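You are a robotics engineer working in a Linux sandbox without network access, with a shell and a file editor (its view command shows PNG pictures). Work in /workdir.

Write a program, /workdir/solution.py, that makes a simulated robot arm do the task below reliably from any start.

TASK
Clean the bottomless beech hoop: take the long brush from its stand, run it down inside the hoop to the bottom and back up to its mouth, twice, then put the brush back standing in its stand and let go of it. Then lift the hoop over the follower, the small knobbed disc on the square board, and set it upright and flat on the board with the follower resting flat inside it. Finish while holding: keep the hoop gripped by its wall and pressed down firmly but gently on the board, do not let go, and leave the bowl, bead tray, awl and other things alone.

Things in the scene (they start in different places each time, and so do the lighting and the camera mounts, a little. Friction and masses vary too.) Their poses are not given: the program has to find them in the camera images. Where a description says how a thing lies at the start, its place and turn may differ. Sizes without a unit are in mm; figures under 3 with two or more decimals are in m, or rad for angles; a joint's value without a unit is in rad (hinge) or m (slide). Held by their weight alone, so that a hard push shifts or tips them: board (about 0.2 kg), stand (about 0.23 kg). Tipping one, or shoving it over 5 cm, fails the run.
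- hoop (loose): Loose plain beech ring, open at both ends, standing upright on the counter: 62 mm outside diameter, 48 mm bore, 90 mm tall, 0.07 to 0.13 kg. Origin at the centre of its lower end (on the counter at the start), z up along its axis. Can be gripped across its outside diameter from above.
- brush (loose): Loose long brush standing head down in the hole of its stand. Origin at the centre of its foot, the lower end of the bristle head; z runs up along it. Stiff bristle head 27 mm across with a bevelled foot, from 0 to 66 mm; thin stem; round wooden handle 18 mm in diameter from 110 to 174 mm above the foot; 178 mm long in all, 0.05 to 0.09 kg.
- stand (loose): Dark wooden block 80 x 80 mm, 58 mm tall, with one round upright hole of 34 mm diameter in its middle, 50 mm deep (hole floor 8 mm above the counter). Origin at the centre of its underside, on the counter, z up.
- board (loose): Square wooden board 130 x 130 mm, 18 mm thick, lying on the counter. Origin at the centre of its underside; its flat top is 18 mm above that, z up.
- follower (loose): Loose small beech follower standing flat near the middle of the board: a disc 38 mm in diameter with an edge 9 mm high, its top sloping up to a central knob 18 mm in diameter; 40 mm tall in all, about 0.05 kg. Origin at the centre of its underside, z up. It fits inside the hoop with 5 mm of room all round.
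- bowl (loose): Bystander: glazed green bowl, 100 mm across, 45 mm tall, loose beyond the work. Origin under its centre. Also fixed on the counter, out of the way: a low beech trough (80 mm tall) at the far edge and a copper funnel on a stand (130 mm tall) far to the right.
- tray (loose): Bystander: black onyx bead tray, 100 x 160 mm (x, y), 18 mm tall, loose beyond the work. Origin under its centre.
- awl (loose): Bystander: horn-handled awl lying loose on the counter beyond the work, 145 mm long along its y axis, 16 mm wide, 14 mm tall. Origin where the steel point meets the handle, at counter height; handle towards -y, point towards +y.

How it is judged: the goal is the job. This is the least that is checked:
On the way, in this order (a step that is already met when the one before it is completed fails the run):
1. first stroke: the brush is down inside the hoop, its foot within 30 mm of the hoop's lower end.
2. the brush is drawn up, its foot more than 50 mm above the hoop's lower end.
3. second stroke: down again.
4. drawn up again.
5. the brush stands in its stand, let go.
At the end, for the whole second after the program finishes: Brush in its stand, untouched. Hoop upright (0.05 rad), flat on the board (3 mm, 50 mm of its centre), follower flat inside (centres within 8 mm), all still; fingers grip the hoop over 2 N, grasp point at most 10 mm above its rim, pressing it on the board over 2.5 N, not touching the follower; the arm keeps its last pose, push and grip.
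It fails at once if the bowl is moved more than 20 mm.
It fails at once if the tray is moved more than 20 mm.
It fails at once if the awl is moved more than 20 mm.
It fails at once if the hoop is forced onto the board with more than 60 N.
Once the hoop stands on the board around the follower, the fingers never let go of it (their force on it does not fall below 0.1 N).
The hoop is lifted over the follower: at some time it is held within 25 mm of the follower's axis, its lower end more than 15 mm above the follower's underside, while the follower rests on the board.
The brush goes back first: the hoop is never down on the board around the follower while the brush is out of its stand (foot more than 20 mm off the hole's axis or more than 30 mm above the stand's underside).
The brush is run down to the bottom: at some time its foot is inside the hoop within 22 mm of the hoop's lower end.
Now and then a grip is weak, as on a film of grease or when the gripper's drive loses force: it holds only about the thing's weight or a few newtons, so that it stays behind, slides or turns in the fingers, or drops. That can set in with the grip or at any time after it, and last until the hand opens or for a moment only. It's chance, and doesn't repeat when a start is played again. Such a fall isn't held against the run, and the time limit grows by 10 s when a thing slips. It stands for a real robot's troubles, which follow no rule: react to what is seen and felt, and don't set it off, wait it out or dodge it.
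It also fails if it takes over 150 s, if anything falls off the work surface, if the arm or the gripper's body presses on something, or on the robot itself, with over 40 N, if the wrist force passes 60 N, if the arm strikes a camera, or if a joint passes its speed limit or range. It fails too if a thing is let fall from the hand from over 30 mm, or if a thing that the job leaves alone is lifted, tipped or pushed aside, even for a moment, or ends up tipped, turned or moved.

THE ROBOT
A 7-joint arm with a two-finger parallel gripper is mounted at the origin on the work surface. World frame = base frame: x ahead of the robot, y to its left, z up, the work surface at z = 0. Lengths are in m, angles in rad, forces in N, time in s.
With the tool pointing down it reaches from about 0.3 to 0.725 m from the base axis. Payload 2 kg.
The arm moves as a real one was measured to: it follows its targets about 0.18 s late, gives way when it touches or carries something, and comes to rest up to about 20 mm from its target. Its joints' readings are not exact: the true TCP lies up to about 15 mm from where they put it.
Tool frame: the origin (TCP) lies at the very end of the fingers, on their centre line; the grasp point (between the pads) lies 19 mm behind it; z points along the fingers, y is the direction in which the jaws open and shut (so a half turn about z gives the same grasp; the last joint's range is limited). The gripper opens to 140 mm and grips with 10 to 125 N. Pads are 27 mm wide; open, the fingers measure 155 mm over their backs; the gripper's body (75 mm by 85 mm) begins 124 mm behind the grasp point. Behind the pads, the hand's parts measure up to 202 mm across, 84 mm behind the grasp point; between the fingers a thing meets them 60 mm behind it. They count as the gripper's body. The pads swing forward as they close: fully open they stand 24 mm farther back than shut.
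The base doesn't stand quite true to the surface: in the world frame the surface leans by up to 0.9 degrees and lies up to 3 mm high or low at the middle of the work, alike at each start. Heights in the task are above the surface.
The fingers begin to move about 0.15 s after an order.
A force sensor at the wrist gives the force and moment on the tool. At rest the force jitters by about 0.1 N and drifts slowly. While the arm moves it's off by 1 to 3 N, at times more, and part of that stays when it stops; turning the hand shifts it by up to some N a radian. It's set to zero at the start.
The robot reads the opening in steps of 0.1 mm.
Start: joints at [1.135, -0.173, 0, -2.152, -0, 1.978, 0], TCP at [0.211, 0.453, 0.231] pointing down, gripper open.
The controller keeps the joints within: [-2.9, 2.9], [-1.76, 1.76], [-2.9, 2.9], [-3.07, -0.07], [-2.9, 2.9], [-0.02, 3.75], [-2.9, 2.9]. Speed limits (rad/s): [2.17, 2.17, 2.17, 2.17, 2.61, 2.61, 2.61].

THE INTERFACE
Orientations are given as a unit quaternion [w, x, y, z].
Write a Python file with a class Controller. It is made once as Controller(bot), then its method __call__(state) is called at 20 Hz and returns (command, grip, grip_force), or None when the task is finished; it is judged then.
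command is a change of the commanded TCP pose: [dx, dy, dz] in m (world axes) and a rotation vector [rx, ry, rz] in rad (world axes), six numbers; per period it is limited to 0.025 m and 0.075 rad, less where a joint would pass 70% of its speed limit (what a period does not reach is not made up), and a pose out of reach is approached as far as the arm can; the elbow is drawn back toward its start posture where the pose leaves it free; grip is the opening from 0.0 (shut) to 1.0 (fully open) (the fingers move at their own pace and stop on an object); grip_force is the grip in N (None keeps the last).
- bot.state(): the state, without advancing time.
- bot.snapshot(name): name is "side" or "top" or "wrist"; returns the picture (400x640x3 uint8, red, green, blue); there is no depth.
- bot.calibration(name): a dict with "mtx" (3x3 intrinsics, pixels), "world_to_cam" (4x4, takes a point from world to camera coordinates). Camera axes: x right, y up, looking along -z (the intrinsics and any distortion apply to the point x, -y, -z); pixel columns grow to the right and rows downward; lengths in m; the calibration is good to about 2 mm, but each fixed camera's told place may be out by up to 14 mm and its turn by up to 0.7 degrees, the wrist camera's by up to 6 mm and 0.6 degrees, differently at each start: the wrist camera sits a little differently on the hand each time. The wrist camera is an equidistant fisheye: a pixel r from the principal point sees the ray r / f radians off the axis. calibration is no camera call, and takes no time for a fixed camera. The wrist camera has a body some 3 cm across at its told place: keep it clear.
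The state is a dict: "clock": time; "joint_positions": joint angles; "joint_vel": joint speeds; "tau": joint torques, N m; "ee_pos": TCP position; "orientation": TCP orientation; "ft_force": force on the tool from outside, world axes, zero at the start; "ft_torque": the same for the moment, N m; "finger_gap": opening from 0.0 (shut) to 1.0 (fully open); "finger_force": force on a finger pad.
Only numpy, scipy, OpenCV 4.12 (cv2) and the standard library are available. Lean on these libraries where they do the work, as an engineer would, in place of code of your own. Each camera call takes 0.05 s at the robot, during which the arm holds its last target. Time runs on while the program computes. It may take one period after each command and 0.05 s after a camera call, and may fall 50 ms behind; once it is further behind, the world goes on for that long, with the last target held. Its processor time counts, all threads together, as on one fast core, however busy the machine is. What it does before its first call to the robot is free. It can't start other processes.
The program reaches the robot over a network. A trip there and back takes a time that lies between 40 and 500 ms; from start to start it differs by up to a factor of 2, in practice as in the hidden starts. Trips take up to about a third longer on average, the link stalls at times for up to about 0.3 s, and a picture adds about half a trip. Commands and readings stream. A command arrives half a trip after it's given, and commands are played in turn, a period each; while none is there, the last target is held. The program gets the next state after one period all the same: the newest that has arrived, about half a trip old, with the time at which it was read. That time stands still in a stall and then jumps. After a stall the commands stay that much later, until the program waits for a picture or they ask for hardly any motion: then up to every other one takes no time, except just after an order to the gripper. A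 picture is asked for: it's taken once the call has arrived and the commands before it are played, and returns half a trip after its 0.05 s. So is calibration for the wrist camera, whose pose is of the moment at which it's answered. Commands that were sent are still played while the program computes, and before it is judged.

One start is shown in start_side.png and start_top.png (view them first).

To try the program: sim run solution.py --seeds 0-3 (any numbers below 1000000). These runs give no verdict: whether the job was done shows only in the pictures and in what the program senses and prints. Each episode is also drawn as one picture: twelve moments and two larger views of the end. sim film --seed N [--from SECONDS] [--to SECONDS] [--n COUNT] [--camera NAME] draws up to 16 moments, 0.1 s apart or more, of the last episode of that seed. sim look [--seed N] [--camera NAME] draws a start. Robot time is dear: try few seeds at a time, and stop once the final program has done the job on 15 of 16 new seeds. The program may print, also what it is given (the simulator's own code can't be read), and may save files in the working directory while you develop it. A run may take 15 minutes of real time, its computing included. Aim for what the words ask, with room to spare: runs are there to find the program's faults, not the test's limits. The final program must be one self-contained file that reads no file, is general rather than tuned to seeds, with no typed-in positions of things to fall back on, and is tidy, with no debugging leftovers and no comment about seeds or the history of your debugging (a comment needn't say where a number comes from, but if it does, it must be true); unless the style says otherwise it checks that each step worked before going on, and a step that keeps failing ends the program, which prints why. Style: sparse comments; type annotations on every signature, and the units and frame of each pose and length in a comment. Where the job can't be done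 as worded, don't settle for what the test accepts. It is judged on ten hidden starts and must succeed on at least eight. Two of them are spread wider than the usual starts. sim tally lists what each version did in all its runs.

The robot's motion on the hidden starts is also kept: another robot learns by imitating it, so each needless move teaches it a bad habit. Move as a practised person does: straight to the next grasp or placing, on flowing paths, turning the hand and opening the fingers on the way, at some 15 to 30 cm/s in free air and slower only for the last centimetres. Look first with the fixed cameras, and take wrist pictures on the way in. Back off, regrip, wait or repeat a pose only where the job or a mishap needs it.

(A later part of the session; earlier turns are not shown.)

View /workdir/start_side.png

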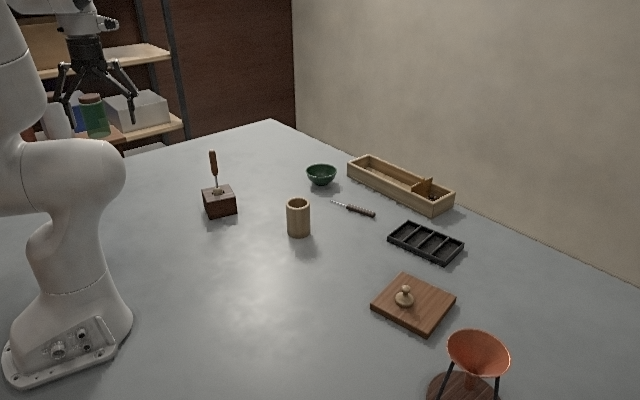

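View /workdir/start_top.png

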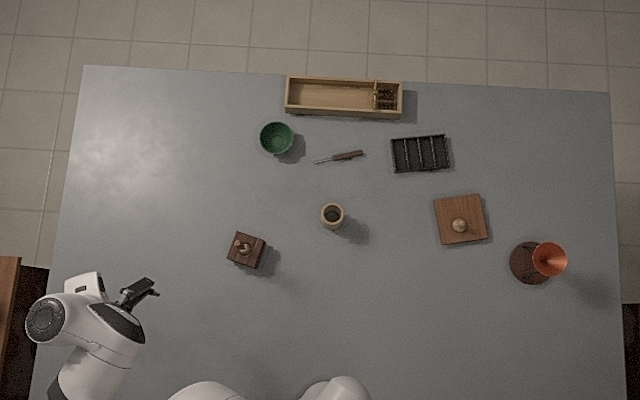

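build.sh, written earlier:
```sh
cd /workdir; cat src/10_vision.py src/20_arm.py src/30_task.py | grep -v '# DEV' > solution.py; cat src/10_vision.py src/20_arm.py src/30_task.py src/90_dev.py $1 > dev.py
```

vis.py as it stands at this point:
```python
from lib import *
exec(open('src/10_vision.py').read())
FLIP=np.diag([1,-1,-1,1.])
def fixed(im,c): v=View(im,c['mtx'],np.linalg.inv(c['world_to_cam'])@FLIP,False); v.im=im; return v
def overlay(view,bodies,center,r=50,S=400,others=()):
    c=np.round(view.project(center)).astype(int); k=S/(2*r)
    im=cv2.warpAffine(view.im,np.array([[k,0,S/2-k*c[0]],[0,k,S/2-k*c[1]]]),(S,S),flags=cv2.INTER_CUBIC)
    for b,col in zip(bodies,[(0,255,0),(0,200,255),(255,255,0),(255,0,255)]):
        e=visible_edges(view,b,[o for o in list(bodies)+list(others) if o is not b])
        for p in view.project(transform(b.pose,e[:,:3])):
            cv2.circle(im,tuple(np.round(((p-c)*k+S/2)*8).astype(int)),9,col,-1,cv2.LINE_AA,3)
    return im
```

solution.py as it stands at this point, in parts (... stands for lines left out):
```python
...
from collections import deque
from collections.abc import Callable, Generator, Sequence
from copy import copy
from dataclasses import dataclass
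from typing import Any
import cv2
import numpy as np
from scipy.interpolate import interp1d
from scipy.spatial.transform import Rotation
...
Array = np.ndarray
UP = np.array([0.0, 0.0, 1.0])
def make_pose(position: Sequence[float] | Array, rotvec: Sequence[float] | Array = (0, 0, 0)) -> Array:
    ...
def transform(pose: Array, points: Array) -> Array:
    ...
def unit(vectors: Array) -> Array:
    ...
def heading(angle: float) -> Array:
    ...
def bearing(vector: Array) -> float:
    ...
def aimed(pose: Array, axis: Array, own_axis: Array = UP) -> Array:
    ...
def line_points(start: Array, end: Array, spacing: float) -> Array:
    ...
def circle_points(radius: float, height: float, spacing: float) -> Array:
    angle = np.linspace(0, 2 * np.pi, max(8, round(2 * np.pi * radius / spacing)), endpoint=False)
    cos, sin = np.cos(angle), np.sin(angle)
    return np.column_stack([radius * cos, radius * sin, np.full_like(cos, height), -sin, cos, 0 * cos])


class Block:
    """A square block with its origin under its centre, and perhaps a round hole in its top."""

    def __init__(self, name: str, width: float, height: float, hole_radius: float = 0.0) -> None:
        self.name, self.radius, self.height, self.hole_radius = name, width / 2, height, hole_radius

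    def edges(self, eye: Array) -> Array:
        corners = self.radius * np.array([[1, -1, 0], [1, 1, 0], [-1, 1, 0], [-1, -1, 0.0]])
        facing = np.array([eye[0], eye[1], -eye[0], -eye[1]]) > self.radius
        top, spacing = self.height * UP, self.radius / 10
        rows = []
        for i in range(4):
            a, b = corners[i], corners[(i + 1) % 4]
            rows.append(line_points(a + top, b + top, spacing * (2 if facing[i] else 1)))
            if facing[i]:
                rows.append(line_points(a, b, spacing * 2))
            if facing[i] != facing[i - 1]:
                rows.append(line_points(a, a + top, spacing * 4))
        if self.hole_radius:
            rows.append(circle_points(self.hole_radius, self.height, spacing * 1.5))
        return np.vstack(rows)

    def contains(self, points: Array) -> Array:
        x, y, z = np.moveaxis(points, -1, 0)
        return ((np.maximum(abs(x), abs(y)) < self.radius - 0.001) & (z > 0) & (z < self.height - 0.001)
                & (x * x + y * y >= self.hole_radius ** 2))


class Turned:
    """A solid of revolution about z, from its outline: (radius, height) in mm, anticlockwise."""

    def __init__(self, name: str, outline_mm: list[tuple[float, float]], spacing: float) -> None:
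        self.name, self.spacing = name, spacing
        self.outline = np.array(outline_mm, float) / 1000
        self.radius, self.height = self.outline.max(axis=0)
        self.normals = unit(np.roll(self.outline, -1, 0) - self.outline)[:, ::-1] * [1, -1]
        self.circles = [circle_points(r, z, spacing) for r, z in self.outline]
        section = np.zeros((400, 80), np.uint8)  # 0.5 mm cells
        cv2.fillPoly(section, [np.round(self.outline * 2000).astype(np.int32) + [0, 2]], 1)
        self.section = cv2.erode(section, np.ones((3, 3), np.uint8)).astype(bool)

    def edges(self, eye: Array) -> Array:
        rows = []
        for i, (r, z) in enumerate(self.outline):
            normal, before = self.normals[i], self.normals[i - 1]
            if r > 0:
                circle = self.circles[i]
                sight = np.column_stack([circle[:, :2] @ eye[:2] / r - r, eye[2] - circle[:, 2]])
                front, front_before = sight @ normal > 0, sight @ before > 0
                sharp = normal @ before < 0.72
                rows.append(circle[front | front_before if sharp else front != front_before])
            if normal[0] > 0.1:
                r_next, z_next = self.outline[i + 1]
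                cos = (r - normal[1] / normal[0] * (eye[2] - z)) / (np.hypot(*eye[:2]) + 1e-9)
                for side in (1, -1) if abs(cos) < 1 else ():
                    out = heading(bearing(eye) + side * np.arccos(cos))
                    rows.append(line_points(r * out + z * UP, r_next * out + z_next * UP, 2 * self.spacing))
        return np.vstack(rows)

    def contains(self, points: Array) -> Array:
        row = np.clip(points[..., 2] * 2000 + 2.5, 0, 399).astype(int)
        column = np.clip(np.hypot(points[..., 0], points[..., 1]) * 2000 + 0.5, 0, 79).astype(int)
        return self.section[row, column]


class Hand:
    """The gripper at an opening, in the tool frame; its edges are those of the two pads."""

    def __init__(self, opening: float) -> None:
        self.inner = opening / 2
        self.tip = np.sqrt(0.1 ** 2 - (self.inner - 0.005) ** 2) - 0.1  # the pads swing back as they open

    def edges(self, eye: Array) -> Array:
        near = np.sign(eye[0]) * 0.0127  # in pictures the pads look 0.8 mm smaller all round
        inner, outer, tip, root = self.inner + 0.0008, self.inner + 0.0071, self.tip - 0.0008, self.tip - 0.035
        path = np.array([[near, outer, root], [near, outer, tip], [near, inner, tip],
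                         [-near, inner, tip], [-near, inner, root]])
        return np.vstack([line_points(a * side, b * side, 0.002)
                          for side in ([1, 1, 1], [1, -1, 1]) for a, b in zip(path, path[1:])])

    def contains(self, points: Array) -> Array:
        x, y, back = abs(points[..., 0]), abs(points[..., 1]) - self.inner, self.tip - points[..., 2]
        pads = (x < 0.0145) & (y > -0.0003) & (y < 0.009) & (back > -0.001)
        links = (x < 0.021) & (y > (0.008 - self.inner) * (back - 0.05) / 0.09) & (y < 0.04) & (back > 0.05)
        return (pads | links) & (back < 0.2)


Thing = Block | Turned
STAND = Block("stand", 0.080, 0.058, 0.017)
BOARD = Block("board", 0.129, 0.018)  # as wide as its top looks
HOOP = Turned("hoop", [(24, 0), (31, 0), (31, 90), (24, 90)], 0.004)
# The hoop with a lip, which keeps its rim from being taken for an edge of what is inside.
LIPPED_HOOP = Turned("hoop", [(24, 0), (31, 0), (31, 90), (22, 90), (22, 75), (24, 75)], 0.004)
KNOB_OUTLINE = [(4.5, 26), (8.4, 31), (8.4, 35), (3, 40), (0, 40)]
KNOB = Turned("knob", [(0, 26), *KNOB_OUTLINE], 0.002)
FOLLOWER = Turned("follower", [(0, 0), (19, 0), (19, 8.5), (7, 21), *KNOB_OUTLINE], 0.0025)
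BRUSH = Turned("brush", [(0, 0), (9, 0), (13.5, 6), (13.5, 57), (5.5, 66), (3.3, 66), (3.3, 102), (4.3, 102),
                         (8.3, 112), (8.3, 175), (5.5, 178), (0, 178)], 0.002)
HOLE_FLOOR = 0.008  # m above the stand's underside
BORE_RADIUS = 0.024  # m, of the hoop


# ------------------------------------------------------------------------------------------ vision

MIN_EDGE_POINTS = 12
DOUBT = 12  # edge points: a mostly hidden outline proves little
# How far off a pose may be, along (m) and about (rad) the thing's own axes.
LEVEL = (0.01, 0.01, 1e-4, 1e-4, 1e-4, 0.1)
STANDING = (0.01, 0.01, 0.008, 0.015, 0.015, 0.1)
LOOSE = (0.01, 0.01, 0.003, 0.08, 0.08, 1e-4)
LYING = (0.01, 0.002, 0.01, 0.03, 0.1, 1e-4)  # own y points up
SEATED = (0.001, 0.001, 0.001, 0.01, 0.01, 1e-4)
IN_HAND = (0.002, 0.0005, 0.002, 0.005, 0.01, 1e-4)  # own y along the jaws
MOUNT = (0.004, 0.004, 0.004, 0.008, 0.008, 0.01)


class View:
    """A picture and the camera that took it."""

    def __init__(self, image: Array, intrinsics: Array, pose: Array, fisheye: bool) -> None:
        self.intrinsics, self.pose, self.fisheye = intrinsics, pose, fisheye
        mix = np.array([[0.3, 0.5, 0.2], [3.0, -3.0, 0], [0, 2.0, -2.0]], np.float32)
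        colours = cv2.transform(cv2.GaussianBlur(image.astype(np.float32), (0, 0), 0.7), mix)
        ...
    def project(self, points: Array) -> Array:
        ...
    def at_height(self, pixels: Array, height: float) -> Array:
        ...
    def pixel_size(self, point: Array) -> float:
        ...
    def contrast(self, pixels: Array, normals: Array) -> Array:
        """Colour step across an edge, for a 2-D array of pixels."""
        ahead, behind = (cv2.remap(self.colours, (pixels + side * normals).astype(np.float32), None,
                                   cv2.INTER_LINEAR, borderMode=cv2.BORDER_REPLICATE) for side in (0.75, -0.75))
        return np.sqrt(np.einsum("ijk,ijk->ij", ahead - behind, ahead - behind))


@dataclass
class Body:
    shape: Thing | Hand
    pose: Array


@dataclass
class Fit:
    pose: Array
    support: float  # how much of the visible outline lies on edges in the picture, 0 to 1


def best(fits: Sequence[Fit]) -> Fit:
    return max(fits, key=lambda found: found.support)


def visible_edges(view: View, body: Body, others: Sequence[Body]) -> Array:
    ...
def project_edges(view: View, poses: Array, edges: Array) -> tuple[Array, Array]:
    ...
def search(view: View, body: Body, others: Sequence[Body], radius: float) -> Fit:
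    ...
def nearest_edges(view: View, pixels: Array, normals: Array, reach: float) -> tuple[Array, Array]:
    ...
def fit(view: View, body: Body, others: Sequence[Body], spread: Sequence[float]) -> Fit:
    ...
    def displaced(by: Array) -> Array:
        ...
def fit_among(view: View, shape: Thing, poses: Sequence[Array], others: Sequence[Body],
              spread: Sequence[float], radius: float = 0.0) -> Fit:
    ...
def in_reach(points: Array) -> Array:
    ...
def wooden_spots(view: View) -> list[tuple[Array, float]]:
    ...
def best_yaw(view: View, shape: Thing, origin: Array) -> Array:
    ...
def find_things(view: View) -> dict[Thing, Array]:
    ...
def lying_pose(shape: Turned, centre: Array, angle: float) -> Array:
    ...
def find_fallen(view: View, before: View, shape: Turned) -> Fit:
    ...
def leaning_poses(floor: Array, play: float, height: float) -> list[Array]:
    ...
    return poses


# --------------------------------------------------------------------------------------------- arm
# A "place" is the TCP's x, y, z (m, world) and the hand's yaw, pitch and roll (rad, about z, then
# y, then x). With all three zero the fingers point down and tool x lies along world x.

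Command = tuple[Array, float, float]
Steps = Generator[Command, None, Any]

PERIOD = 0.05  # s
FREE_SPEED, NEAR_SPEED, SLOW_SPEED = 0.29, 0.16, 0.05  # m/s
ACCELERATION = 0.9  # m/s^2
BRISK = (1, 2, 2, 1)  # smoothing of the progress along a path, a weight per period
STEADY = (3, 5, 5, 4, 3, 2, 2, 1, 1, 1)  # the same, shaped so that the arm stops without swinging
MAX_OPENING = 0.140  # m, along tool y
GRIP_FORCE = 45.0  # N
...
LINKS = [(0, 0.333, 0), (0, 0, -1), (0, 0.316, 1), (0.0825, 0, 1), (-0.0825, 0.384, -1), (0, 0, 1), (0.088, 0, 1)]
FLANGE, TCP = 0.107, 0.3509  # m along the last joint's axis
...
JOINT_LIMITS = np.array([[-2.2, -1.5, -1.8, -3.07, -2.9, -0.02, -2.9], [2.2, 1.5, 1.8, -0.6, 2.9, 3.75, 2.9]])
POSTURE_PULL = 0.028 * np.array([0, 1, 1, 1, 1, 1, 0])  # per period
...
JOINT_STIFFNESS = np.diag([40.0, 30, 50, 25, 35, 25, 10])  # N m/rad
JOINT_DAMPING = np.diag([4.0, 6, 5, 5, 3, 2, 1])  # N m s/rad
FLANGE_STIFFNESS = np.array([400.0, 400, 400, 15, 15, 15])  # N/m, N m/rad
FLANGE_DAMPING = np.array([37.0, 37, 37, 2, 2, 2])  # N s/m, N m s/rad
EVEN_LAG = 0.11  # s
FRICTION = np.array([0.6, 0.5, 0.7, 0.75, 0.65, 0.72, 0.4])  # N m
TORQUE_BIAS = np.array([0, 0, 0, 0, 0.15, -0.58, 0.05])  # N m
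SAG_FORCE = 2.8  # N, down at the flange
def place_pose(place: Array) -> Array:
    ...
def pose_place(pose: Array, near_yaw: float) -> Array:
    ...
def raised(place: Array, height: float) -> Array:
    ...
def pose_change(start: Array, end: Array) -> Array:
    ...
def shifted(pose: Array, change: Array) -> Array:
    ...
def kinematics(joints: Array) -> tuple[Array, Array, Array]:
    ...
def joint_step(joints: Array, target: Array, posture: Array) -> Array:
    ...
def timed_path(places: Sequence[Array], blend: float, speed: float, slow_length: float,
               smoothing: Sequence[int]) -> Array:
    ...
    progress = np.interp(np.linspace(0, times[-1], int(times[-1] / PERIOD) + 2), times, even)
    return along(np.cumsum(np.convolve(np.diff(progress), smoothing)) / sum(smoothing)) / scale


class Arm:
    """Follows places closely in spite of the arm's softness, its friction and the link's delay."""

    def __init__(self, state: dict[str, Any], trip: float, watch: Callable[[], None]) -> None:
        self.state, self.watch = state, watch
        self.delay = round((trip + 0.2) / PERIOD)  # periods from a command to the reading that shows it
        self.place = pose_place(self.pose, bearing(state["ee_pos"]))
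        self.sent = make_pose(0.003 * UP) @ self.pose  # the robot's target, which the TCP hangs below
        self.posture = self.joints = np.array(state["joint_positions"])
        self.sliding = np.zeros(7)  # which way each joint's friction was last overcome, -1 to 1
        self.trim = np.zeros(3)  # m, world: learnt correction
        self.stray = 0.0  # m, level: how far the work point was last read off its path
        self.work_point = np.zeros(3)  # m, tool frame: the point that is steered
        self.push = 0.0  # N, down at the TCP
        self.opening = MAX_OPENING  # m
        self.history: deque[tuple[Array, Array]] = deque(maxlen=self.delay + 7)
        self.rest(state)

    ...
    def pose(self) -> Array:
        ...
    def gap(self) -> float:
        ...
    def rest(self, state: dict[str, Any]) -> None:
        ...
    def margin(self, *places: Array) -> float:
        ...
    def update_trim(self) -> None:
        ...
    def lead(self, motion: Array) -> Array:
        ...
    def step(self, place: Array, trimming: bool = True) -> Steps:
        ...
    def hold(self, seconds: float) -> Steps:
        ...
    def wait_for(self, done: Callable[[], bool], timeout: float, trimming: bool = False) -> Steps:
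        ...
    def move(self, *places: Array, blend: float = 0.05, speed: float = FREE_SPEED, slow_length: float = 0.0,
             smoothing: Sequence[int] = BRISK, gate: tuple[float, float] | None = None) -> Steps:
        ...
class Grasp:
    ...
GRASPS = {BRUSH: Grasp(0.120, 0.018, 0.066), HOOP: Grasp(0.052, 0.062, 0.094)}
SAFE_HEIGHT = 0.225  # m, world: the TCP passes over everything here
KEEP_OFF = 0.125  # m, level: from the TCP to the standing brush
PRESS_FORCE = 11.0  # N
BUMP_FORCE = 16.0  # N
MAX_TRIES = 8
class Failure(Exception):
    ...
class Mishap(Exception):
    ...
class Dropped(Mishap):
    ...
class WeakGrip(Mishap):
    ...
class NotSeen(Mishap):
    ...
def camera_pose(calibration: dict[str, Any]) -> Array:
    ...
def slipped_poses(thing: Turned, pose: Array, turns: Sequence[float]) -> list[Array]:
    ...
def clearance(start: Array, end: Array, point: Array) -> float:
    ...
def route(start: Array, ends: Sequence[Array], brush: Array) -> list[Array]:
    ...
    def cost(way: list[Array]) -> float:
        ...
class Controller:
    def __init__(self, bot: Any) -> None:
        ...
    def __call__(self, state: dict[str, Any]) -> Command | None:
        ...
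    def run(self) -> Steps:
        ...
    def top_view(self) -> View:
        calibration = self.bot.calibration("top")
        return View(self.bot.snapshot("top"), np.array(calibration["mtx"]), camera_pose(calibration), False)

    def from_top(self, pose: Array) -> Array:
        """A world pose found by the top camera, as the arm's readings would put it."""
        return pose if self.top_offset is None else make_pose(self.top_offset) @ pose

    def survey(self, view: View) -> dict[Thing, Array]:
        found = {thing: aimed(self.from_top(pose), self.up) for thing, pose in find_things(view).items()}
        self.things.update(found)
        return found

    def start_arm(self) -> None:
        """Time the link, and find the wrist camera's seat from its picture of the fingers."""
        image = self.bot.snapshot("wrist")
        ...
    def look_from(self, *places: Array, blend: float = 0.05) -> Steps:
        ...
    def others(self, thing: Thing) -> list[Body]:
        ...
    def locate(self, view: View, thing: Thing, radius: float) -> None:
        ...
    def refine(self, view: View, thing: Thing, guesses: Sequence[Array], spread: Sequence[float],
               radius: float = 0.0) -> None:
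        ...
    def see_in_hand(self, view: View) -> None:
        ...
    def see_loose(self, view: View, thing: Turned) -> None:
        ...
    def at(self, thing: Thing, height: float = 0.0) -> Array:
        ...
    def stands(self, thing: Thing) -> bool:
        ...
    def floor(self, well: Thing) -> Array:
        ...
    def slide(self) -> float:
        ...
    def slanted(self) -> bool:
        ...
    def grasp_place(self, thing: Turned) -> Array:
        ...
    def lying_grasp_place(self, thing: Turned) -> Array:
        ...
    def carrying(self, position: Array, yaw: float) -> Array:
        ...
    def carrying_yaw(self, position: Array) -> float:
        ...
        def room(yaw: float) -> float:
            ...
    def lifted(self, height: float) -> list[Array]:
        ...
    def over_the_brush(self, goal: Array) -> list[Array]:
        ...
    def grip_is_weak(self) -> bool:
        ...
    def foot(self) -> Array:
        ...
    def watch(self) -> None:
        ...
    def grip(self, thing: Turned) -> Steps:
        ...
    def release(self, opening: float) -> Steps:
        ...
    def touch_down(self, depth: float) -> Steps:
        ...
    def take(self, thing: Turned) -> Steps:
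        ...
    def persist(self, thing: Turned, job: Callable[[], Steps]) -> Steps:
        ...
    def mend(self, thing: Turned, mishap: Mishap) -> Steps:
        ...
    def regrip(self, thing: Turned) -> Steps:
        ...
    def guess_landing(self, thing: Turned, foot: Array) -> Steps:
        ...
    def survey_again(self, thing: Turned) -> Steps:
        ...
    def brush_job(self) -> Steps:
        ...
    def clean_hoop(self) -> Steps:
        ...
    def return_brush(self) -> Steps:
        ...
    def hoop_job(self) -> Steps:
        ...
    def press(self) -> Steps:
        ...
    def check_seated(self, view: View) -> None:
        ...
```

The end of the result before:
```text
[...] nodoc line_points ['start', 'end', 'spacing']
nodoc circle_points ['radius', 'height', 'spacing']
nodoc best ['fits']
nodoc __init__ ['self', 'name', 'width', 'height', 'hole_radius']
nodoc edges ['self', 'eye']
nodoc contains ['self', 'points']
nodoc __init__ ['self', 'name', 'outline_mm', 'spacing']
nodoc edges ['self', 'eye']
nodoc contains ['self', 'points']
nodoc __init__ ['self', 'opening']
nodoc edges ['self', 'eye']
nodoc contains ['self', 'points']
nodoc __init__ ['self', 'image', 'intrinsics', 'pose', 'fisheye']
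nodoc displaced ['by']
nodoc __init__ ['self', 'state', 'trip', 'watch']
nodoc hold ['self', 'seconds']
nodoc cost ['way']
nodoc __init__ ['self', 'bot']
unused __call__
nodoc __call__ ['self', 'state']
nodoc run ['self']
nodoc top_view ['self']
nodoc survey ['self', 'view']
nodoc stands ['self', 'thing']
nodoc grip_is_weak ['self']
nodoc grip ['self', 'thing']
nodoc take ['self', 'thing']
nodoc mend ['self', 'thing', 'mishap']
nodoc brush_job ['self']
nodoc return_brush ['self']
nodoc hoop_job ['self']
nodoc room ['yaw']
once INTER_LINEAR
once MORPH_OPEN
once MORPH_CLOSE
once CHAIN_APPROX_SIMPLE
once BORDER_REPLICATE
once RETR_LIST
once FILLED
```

```bash
cd /workdir && python3 - <<'E'
def sub(f,a,b):
    s=open(f).read(); assert s.count(a)==1,(a,s.count(a)); open(f,'w').write(s.replace(a,b))
V,A,T='src/10_vision.py','src/20_arm.py','src/30_task.py'
sub(T,'''    def survey(self, view: View) -> dict[Thing, Array]:
''','''    def survey(self, view: View) -> dict[Thing, Array]:
        """Note and return the world poses of the things that the top camera shows."""
''')
sub(A,'''watch: Callable[[], None]) -> None:
''','''watch: Callable[[], None]) -> None:
        """trip: the link's round trip (s); watch: called before every command."""
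''')
sub(A,"# the robot's target, which the TCP hangs below","# the robot's target (world), which the TCP hangs below")
sub(A,'Command = tuple[Array, float, float]','Command = tuple[Array, float, float]  # change of the TCP\'s pose (m, rad; world axes), opening (0 to 1), grip (N)')
sub(V,'''class Body:
    shape: Thing | Hand
    pose: Array
''','''class Body:
    shape: Thing | Hand
    pose: Array  # world
''')
sub(V,'''class Fit:
    pose: Array
''','''class Fit:
    pose: Array  # world
''')
sub(V,'"""A picture and the camera that took it."""','"""A picture, with the intrinsics (pixels) and the world pose of the camera that took it."""')
E
sh build.sh; awk 'length>120{print FNR}' solution.py; md5sum solution.py; sim run solution.py --seeds 100-103
```

```text
2ef36dcac939f23f38047f366508edb9  solution.py
seed 100: ran (35.37 s, 0.21 s of it while the program computed)
  peaks (forces smoothed over 0.04 s; joint_speed as a share of its limit): {'wrist_N': 10.03, 'joint_speed': 0.31}
  printed:
    Done: the hoop is held on the board with 10.5 N.
seed 101: ran (39.63 s, 0.36 s of it while the program computed)
  peaks (forces smoothed over 0.04 s; joint_speed as a share of its limit): {'wrist_N': 9.68, 'joint_speed': 0.32}
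  printed:
    7.3 s: the brush slipped out of the fingers.
    Done: the hoop is held on the board with 10.2 N.
seed 102: ran (31.73 s, 0.15 s of it while the program computed)
  peaks (forces smoothed over 0.04 s; joint_speed as a share of its limit): {'wrist_N': 9.49, 'joint_speed': 0.25}
  printed:
    Done: the hoop is held on the board with 9.6 N.
seed 103: ran (35.22 s, 0.26 s of it while the program computed)
  peaks (forces smoothed over 0.04 s; joint_speed as a share of its limit): {'wrist_N': 7.93, 'joint_speed': 0.31}
  printed:
    8.4 s: the grip on the brush is weak.
    Done: the hoop is held on the board with 8.6 N.
seed 100 drawn, picture: /workdir/pics/film_54_100.png
seed 101 drawn, picture: /workdir/pics/film_54_101.png
seed 102 drawn, picture: /workdir/pics/film_54_102.png
seed 103 drawn, picture: /workdir/pics/film_54_103.png
4 run
```

```bash
cd /workdir && cat > ends.py <<'E'
import sys,glob,cv2,numpy as np
rows=[]
for s in sys.argv[1:]:
    im=cv2.imread(sorted(glob.glob(f'pics/film_*_{s}.png'),key=lambda f:int(f.split('_')[1]))[-1])
    t=[im[r*225:(r+1)*225,c*300:(c+1)*300] for r in range(3) for c in range(4)]
    w=cv2.resize(im[675+150:675+330,210:410],(250,225),interpolation=cv2.INTER_CUBIC);top=cv2.resize(im[675:,600:],(300,225),interpolation=cv2.INTER_AREA)
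    r=np.hstack([t[i][:,50:270] for i in (0,3,4,5,7,11)]+[w,top]);cv2.putText(r,s,(5,215),0,.7,(0,255,255),2);rows.append(r)
cv2.imwrite('pics/e.png',np.vstack(rows))
E
python3 ends.py 100 101 102 103
```

View /workdir/pics/e.png

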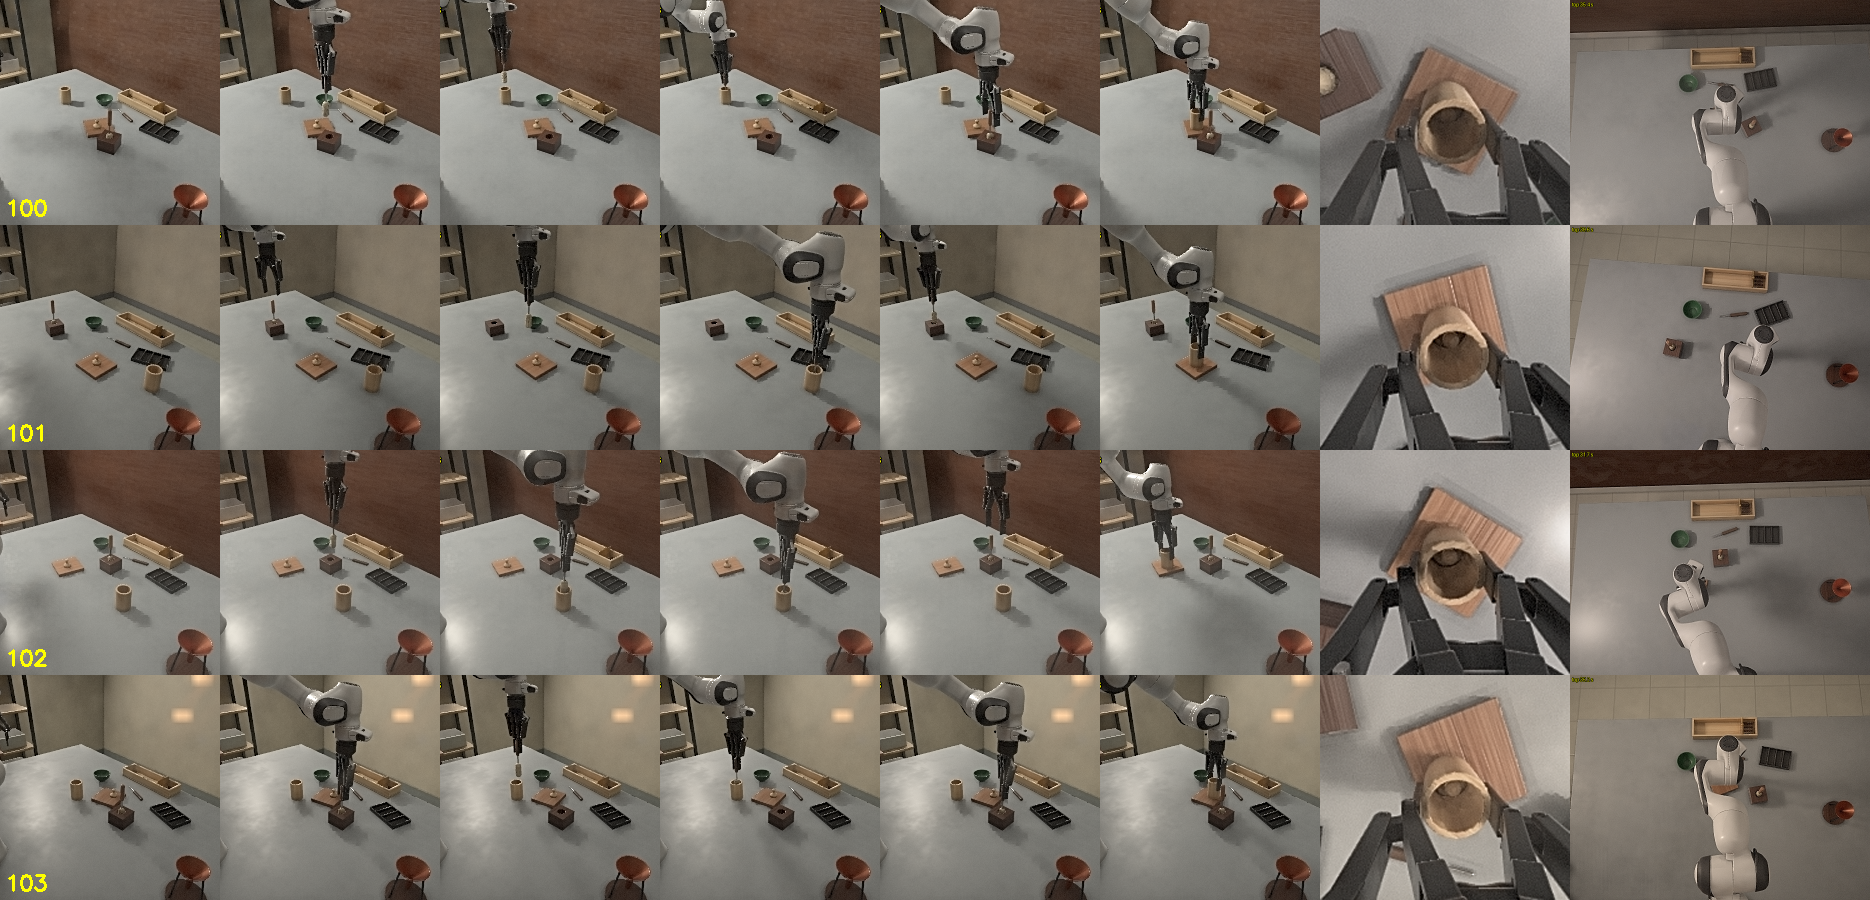

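```bash
cd /workdir && sim run solution.py --seeds 104-109 | grep -v 'drawn\|printed:'; python3 ends.py 104 105 106 107 108 109
```

View /workdir/pics/e.png

```text
seed 104: ran (35.5 s, 0.31 s of it while the program computed)
  peaks (forces smoothed over 0.04 s; joint_speed as a share of its limit): {'wrist_N': 11.38, 'joint_speed': 0.25}
    Done: the hoop is held on the board with 12.4 N.
seed 105: ran (33.27 s, 0.12 s of it while the program computed)
  peaks (forces smoothed over 0.04 s; joint_speed as a share of its limit): {'wrist_N': 11.07, 'joint_speed': 0.4}
    Done: the hoop is held on the board with 11.4 N.
seed 106: ran (39.83 s, 0.23 s of it while the program computed)
  peaks (forces smoothed over 0.04 s; joint_speed as a share of its limit): {'wrist_N': 7.1, 'joint_speed': 0.45}
    Done: the hoop is held on the board with 7.3 N.
seed 107: ran (36.48 s, 0.23 s of it while the program computed)
  peaks (forces smoothed over 0.04 s; joint_speed as a share of its limit): {'wrist_N': 8.89, 'joint_speed': 0.25}
    Done: the hoop is held on the board with 9.6 N.
seed 108: ran (31.77 s, 0.23 s of it while the program computed)
  peaks (forces smoothed over 0.04 s; joint_speed as a share of its limit): {'wrist_N': 11.24, 'joint_speed': 0.26}
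    Done: the hoop is held on the board with 12.1 N.
seed 109: ran (33.94 s, 0.21 s of it while the program computed)
  peaks (forces smoothed over 0.04 s; joint_speed as a share of its limit): {'wrist_N': 11.05, 'joint_speed': 0.27}
    Done: the hoop is held on the board with 12.1 N.
6 run
```

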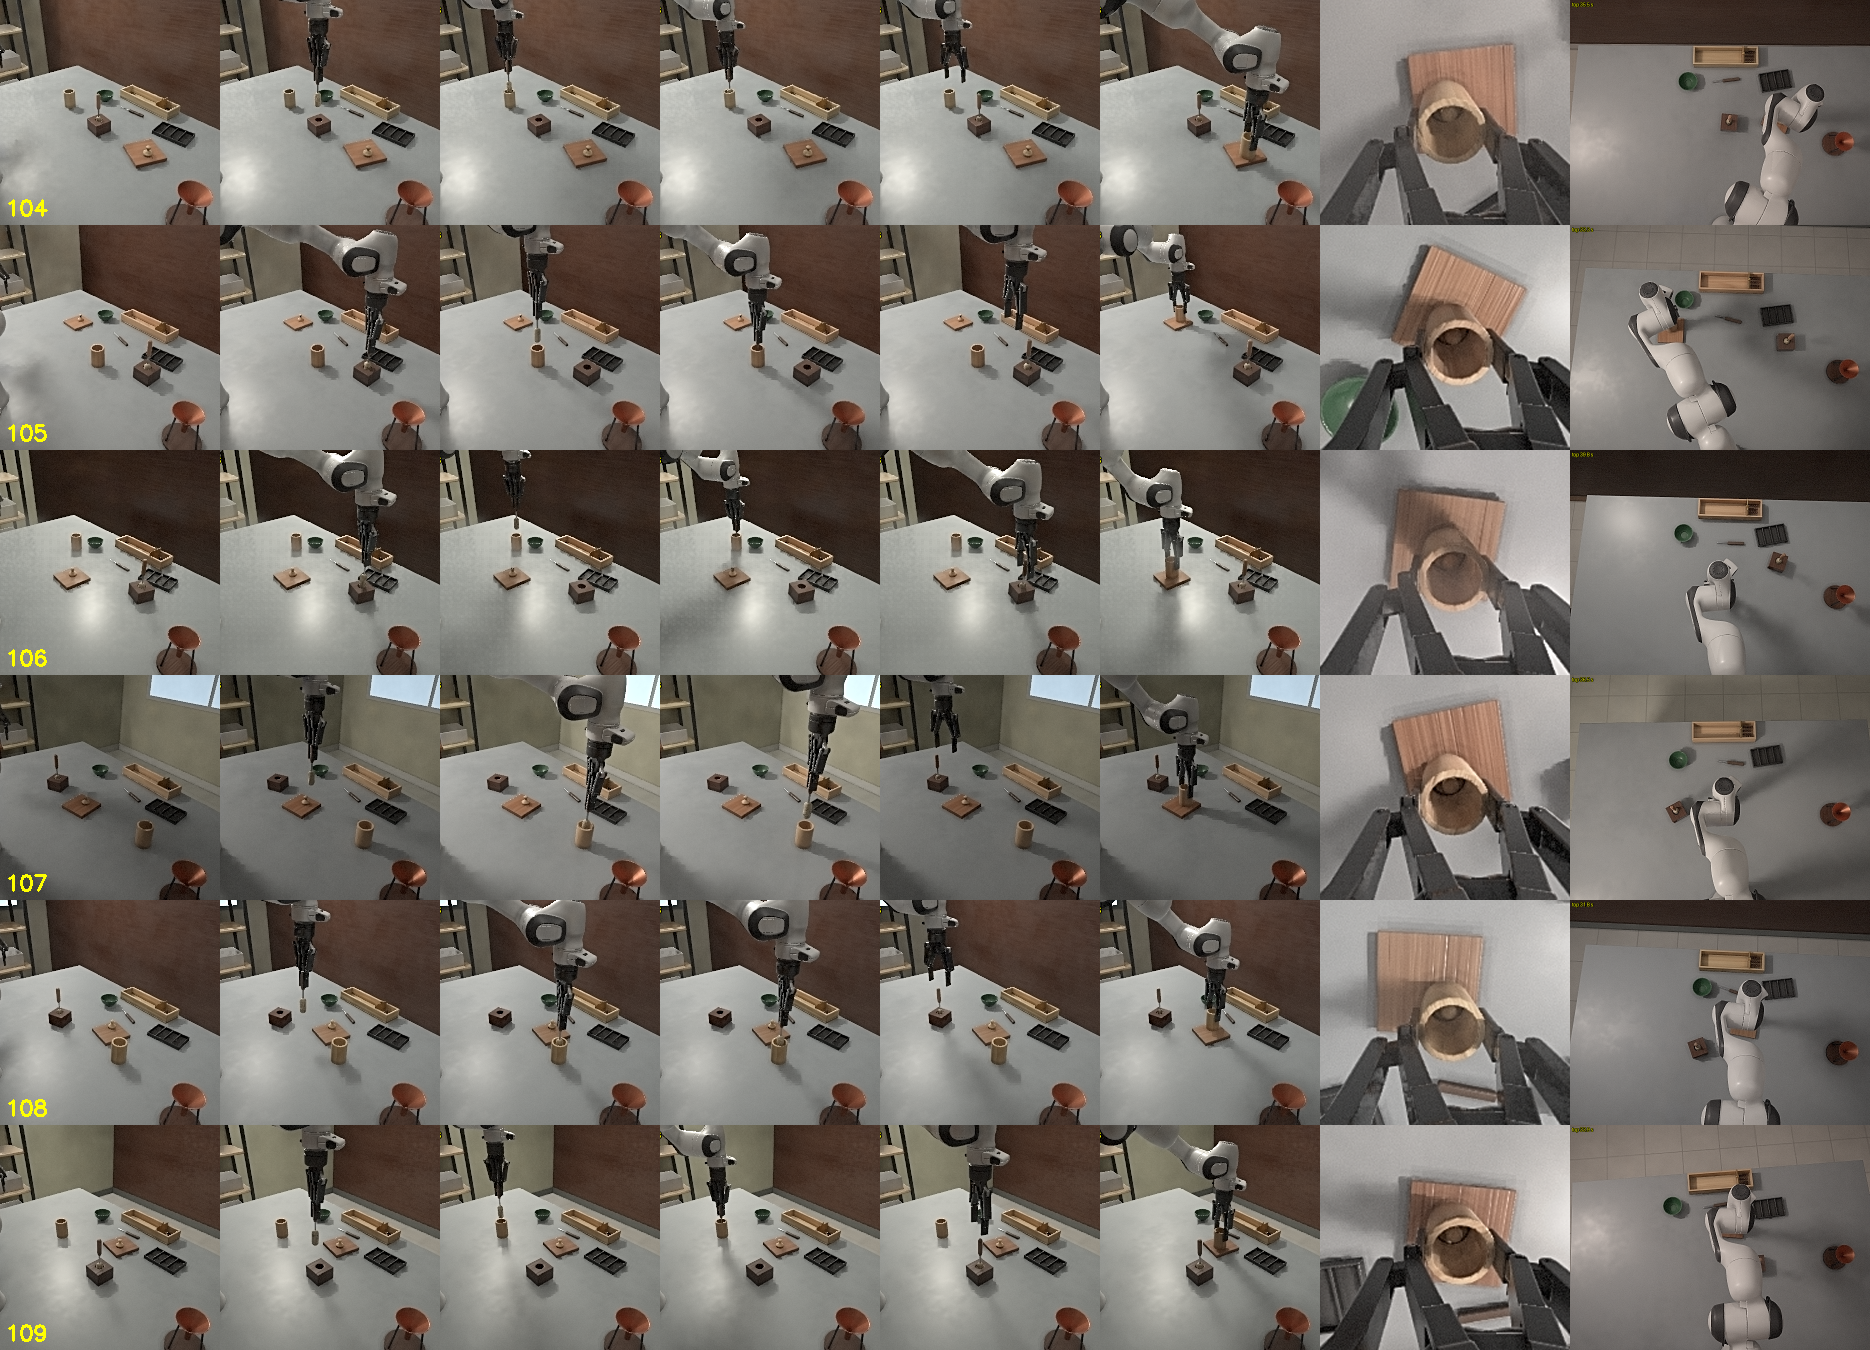

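```bash
cd /workdir && sim run solution.py --seeds 110-115 | grep -v 'drawn\|printed:'; python3 ends.py 110 111 112 113 114 115; sim tally | tail -8; md5sum solution.py
```

View /workdir/pics/e.png

```text
seed 110: ran (40.1 s, 0.11 s of it while the program computed)
  peaks (forces smoothed over 0.04 s; joint_speed as a share of its limit): {'wrist_N': 8.71, 'joint_speed': 0.27}
    Done: the hoop is held on the board with 9.4 N.
seed 111: ran (39.27 s, 0.28 s of it while the program computed)
  peaks (forces smoothed over 0.04 s; joint_speed as a share of its limit): {'wrist_N': 10.46, 'joint_speed': 0.35}
    Done: the hoop is held on the board with 11.5 N.
seed 112: ran (34.35 s)
  peaks (forces smoothed over 0.04 s; joint_speed as a share of its limit): {'wrist_N': 13.81, 'joint_speed': 0.27}
    Done: the hoop is held on the board with 14.6 N.
seed 113: ran (32.5 s, 0.28 s of it while the program computed)
  peaks (forces smoothed over 0.04 s; joint_speed as a share of its limit): {'wrist_N': 11.31, 'joint_speed': 0.27}
    Done: the hoop is held on the board with 12.3 N.
seed 114: ran (35.93 s, 0.38 s of it while the program computed)
  peaks (forces smoothed over 0.04 s; joint_speed as a share of its limit): {'wrist_N': 12.36, 'joint_speed': 0.31}
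    24.7 s: the grip on the hoop is weak.
    Done: the hoop is held on the board with 12.9 N.
seed 115: ran (32.52 s, 0.19 s of it while the program computed)
  peaks (forces smoothed over 0.04 s; joint_speed as a share of its limit): {'wrist_N': 9.93, 'joint_speed': 0.37}
    Done: the hoop is held on the board with 10.5 N.
6 run
version 14, dev.py: 1 runs, on seeds 13; peak wrist force 17 N, highest fall 2 mm, largest shift of a thing to be left alone 0 mm
version 15, dev.py: 1 runs, on seeds 14; peak wrist force 16 N, highest fall 8 mm, largest shift of a thing to be left alone 0 mm
version 16, dev.py: 8 runs, on seeds 20-27; peak wrist force 13 N, highest fall 1 mm, largest shift of a thing to be left alone 0 mm
version 17, dev.py: 1 runs, on seeds 11; peak wrist force 18 N, highest fall 66 mm, largest shift of a thing to be left alone 0 mm
version 18, dev.py: 1 runs, on seeds 11; peak wrist force 13 N, highest fall 57 mm, largest shift of a thing to be left alone 0 mm
version 19, dev.py: 1 runs, on seeds 10; peak wrist force 11 N, highest fall 89 mm, largest shift of a thing to be left alone 0 mm
version 20, dev.py: 4 runs, on seeds 30-33; peak wrist force 11 N, highest fall 0 mm, largest shift of a thing to be left alone 0 mm
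version 21, solution.py as it stands: 16 runs, on seeds 100-115; peak wrist force 14 N, highest fall 2 mm, largest shift of a thing to be left alone 0 mm
2ef36dcac939f23f38047f366508edb9  solution.py
```

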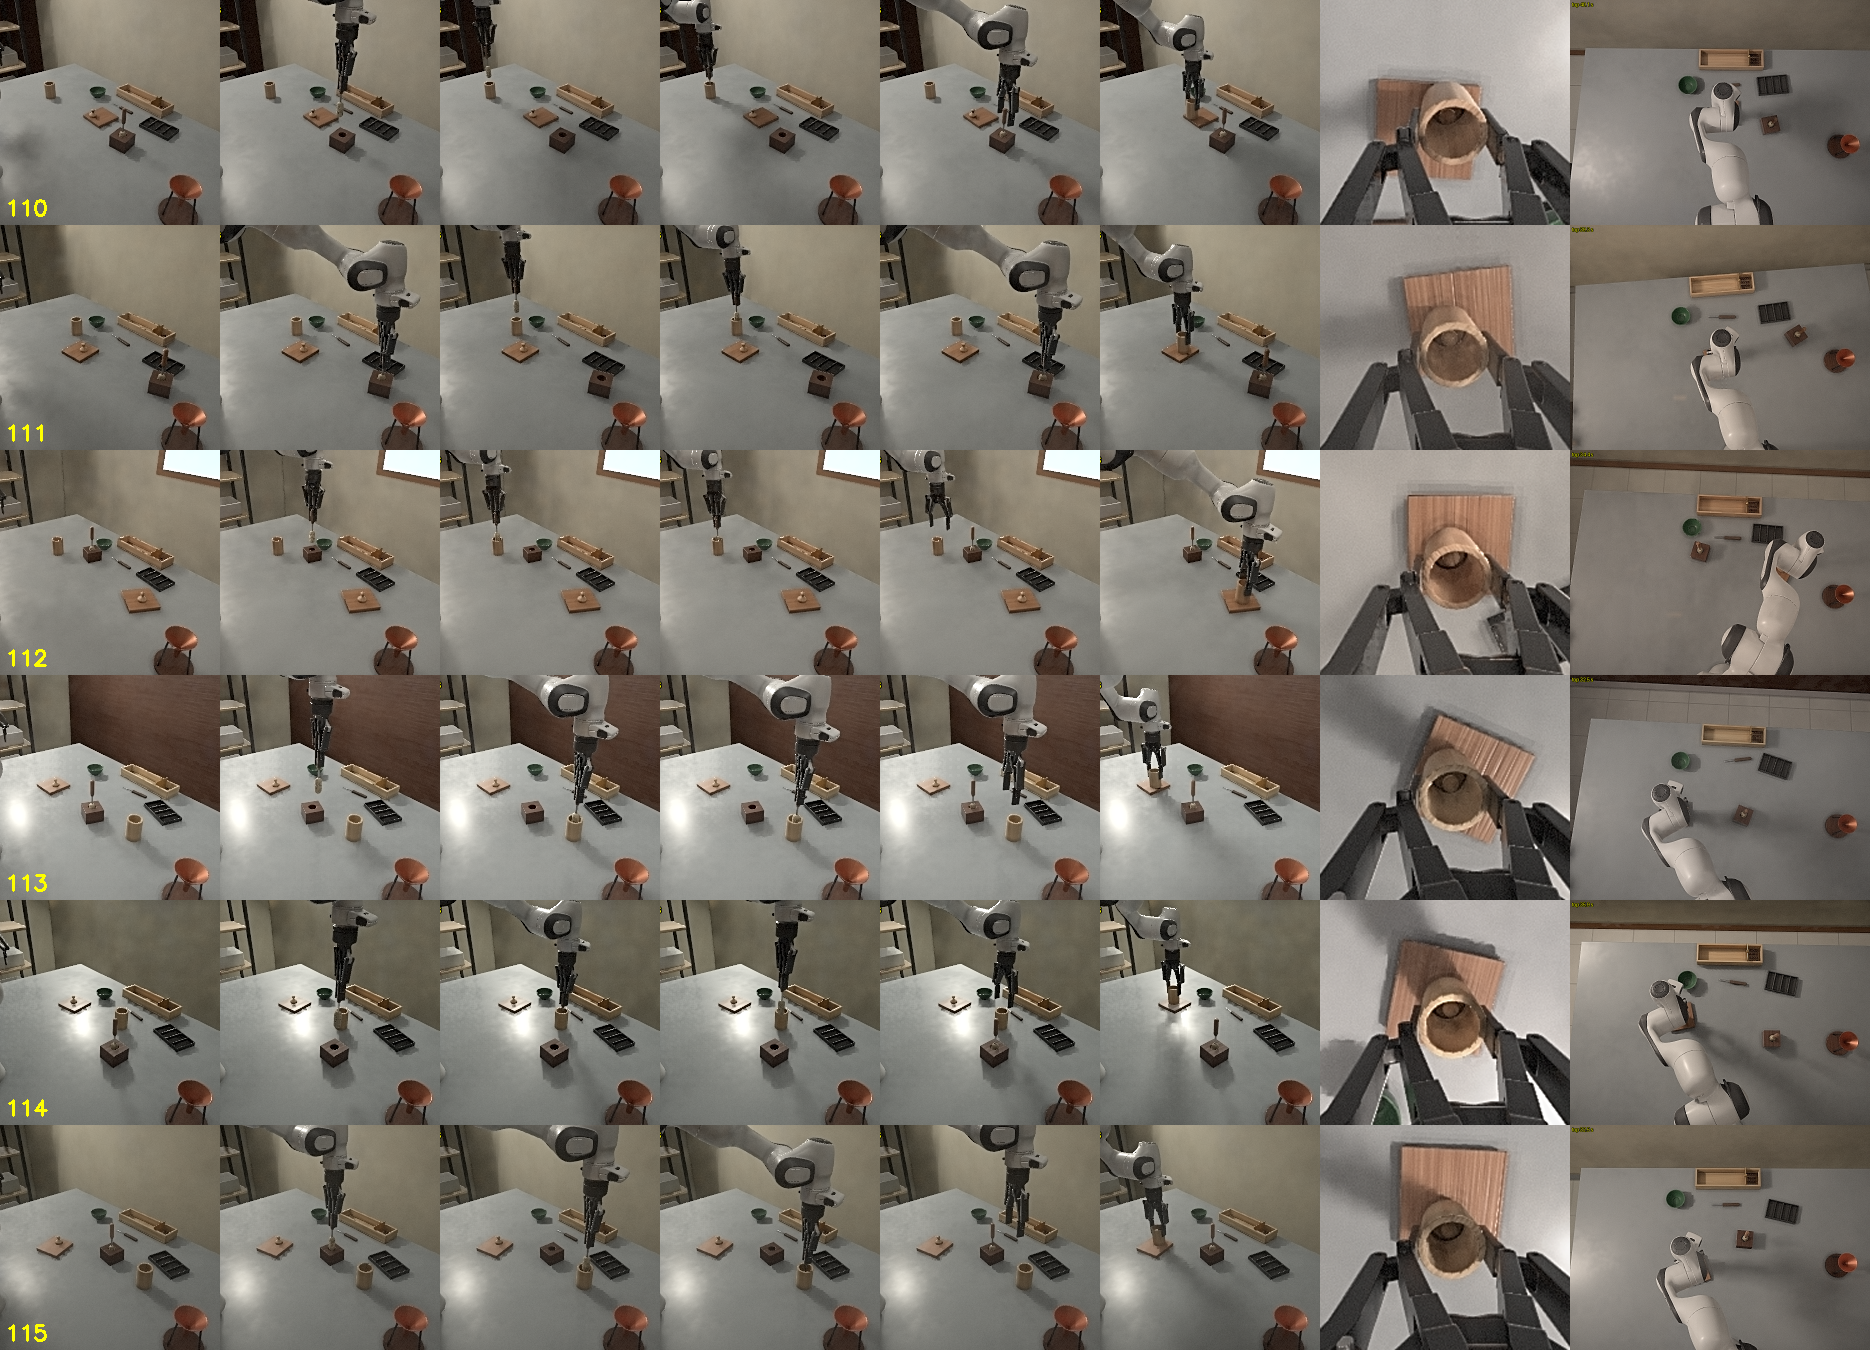

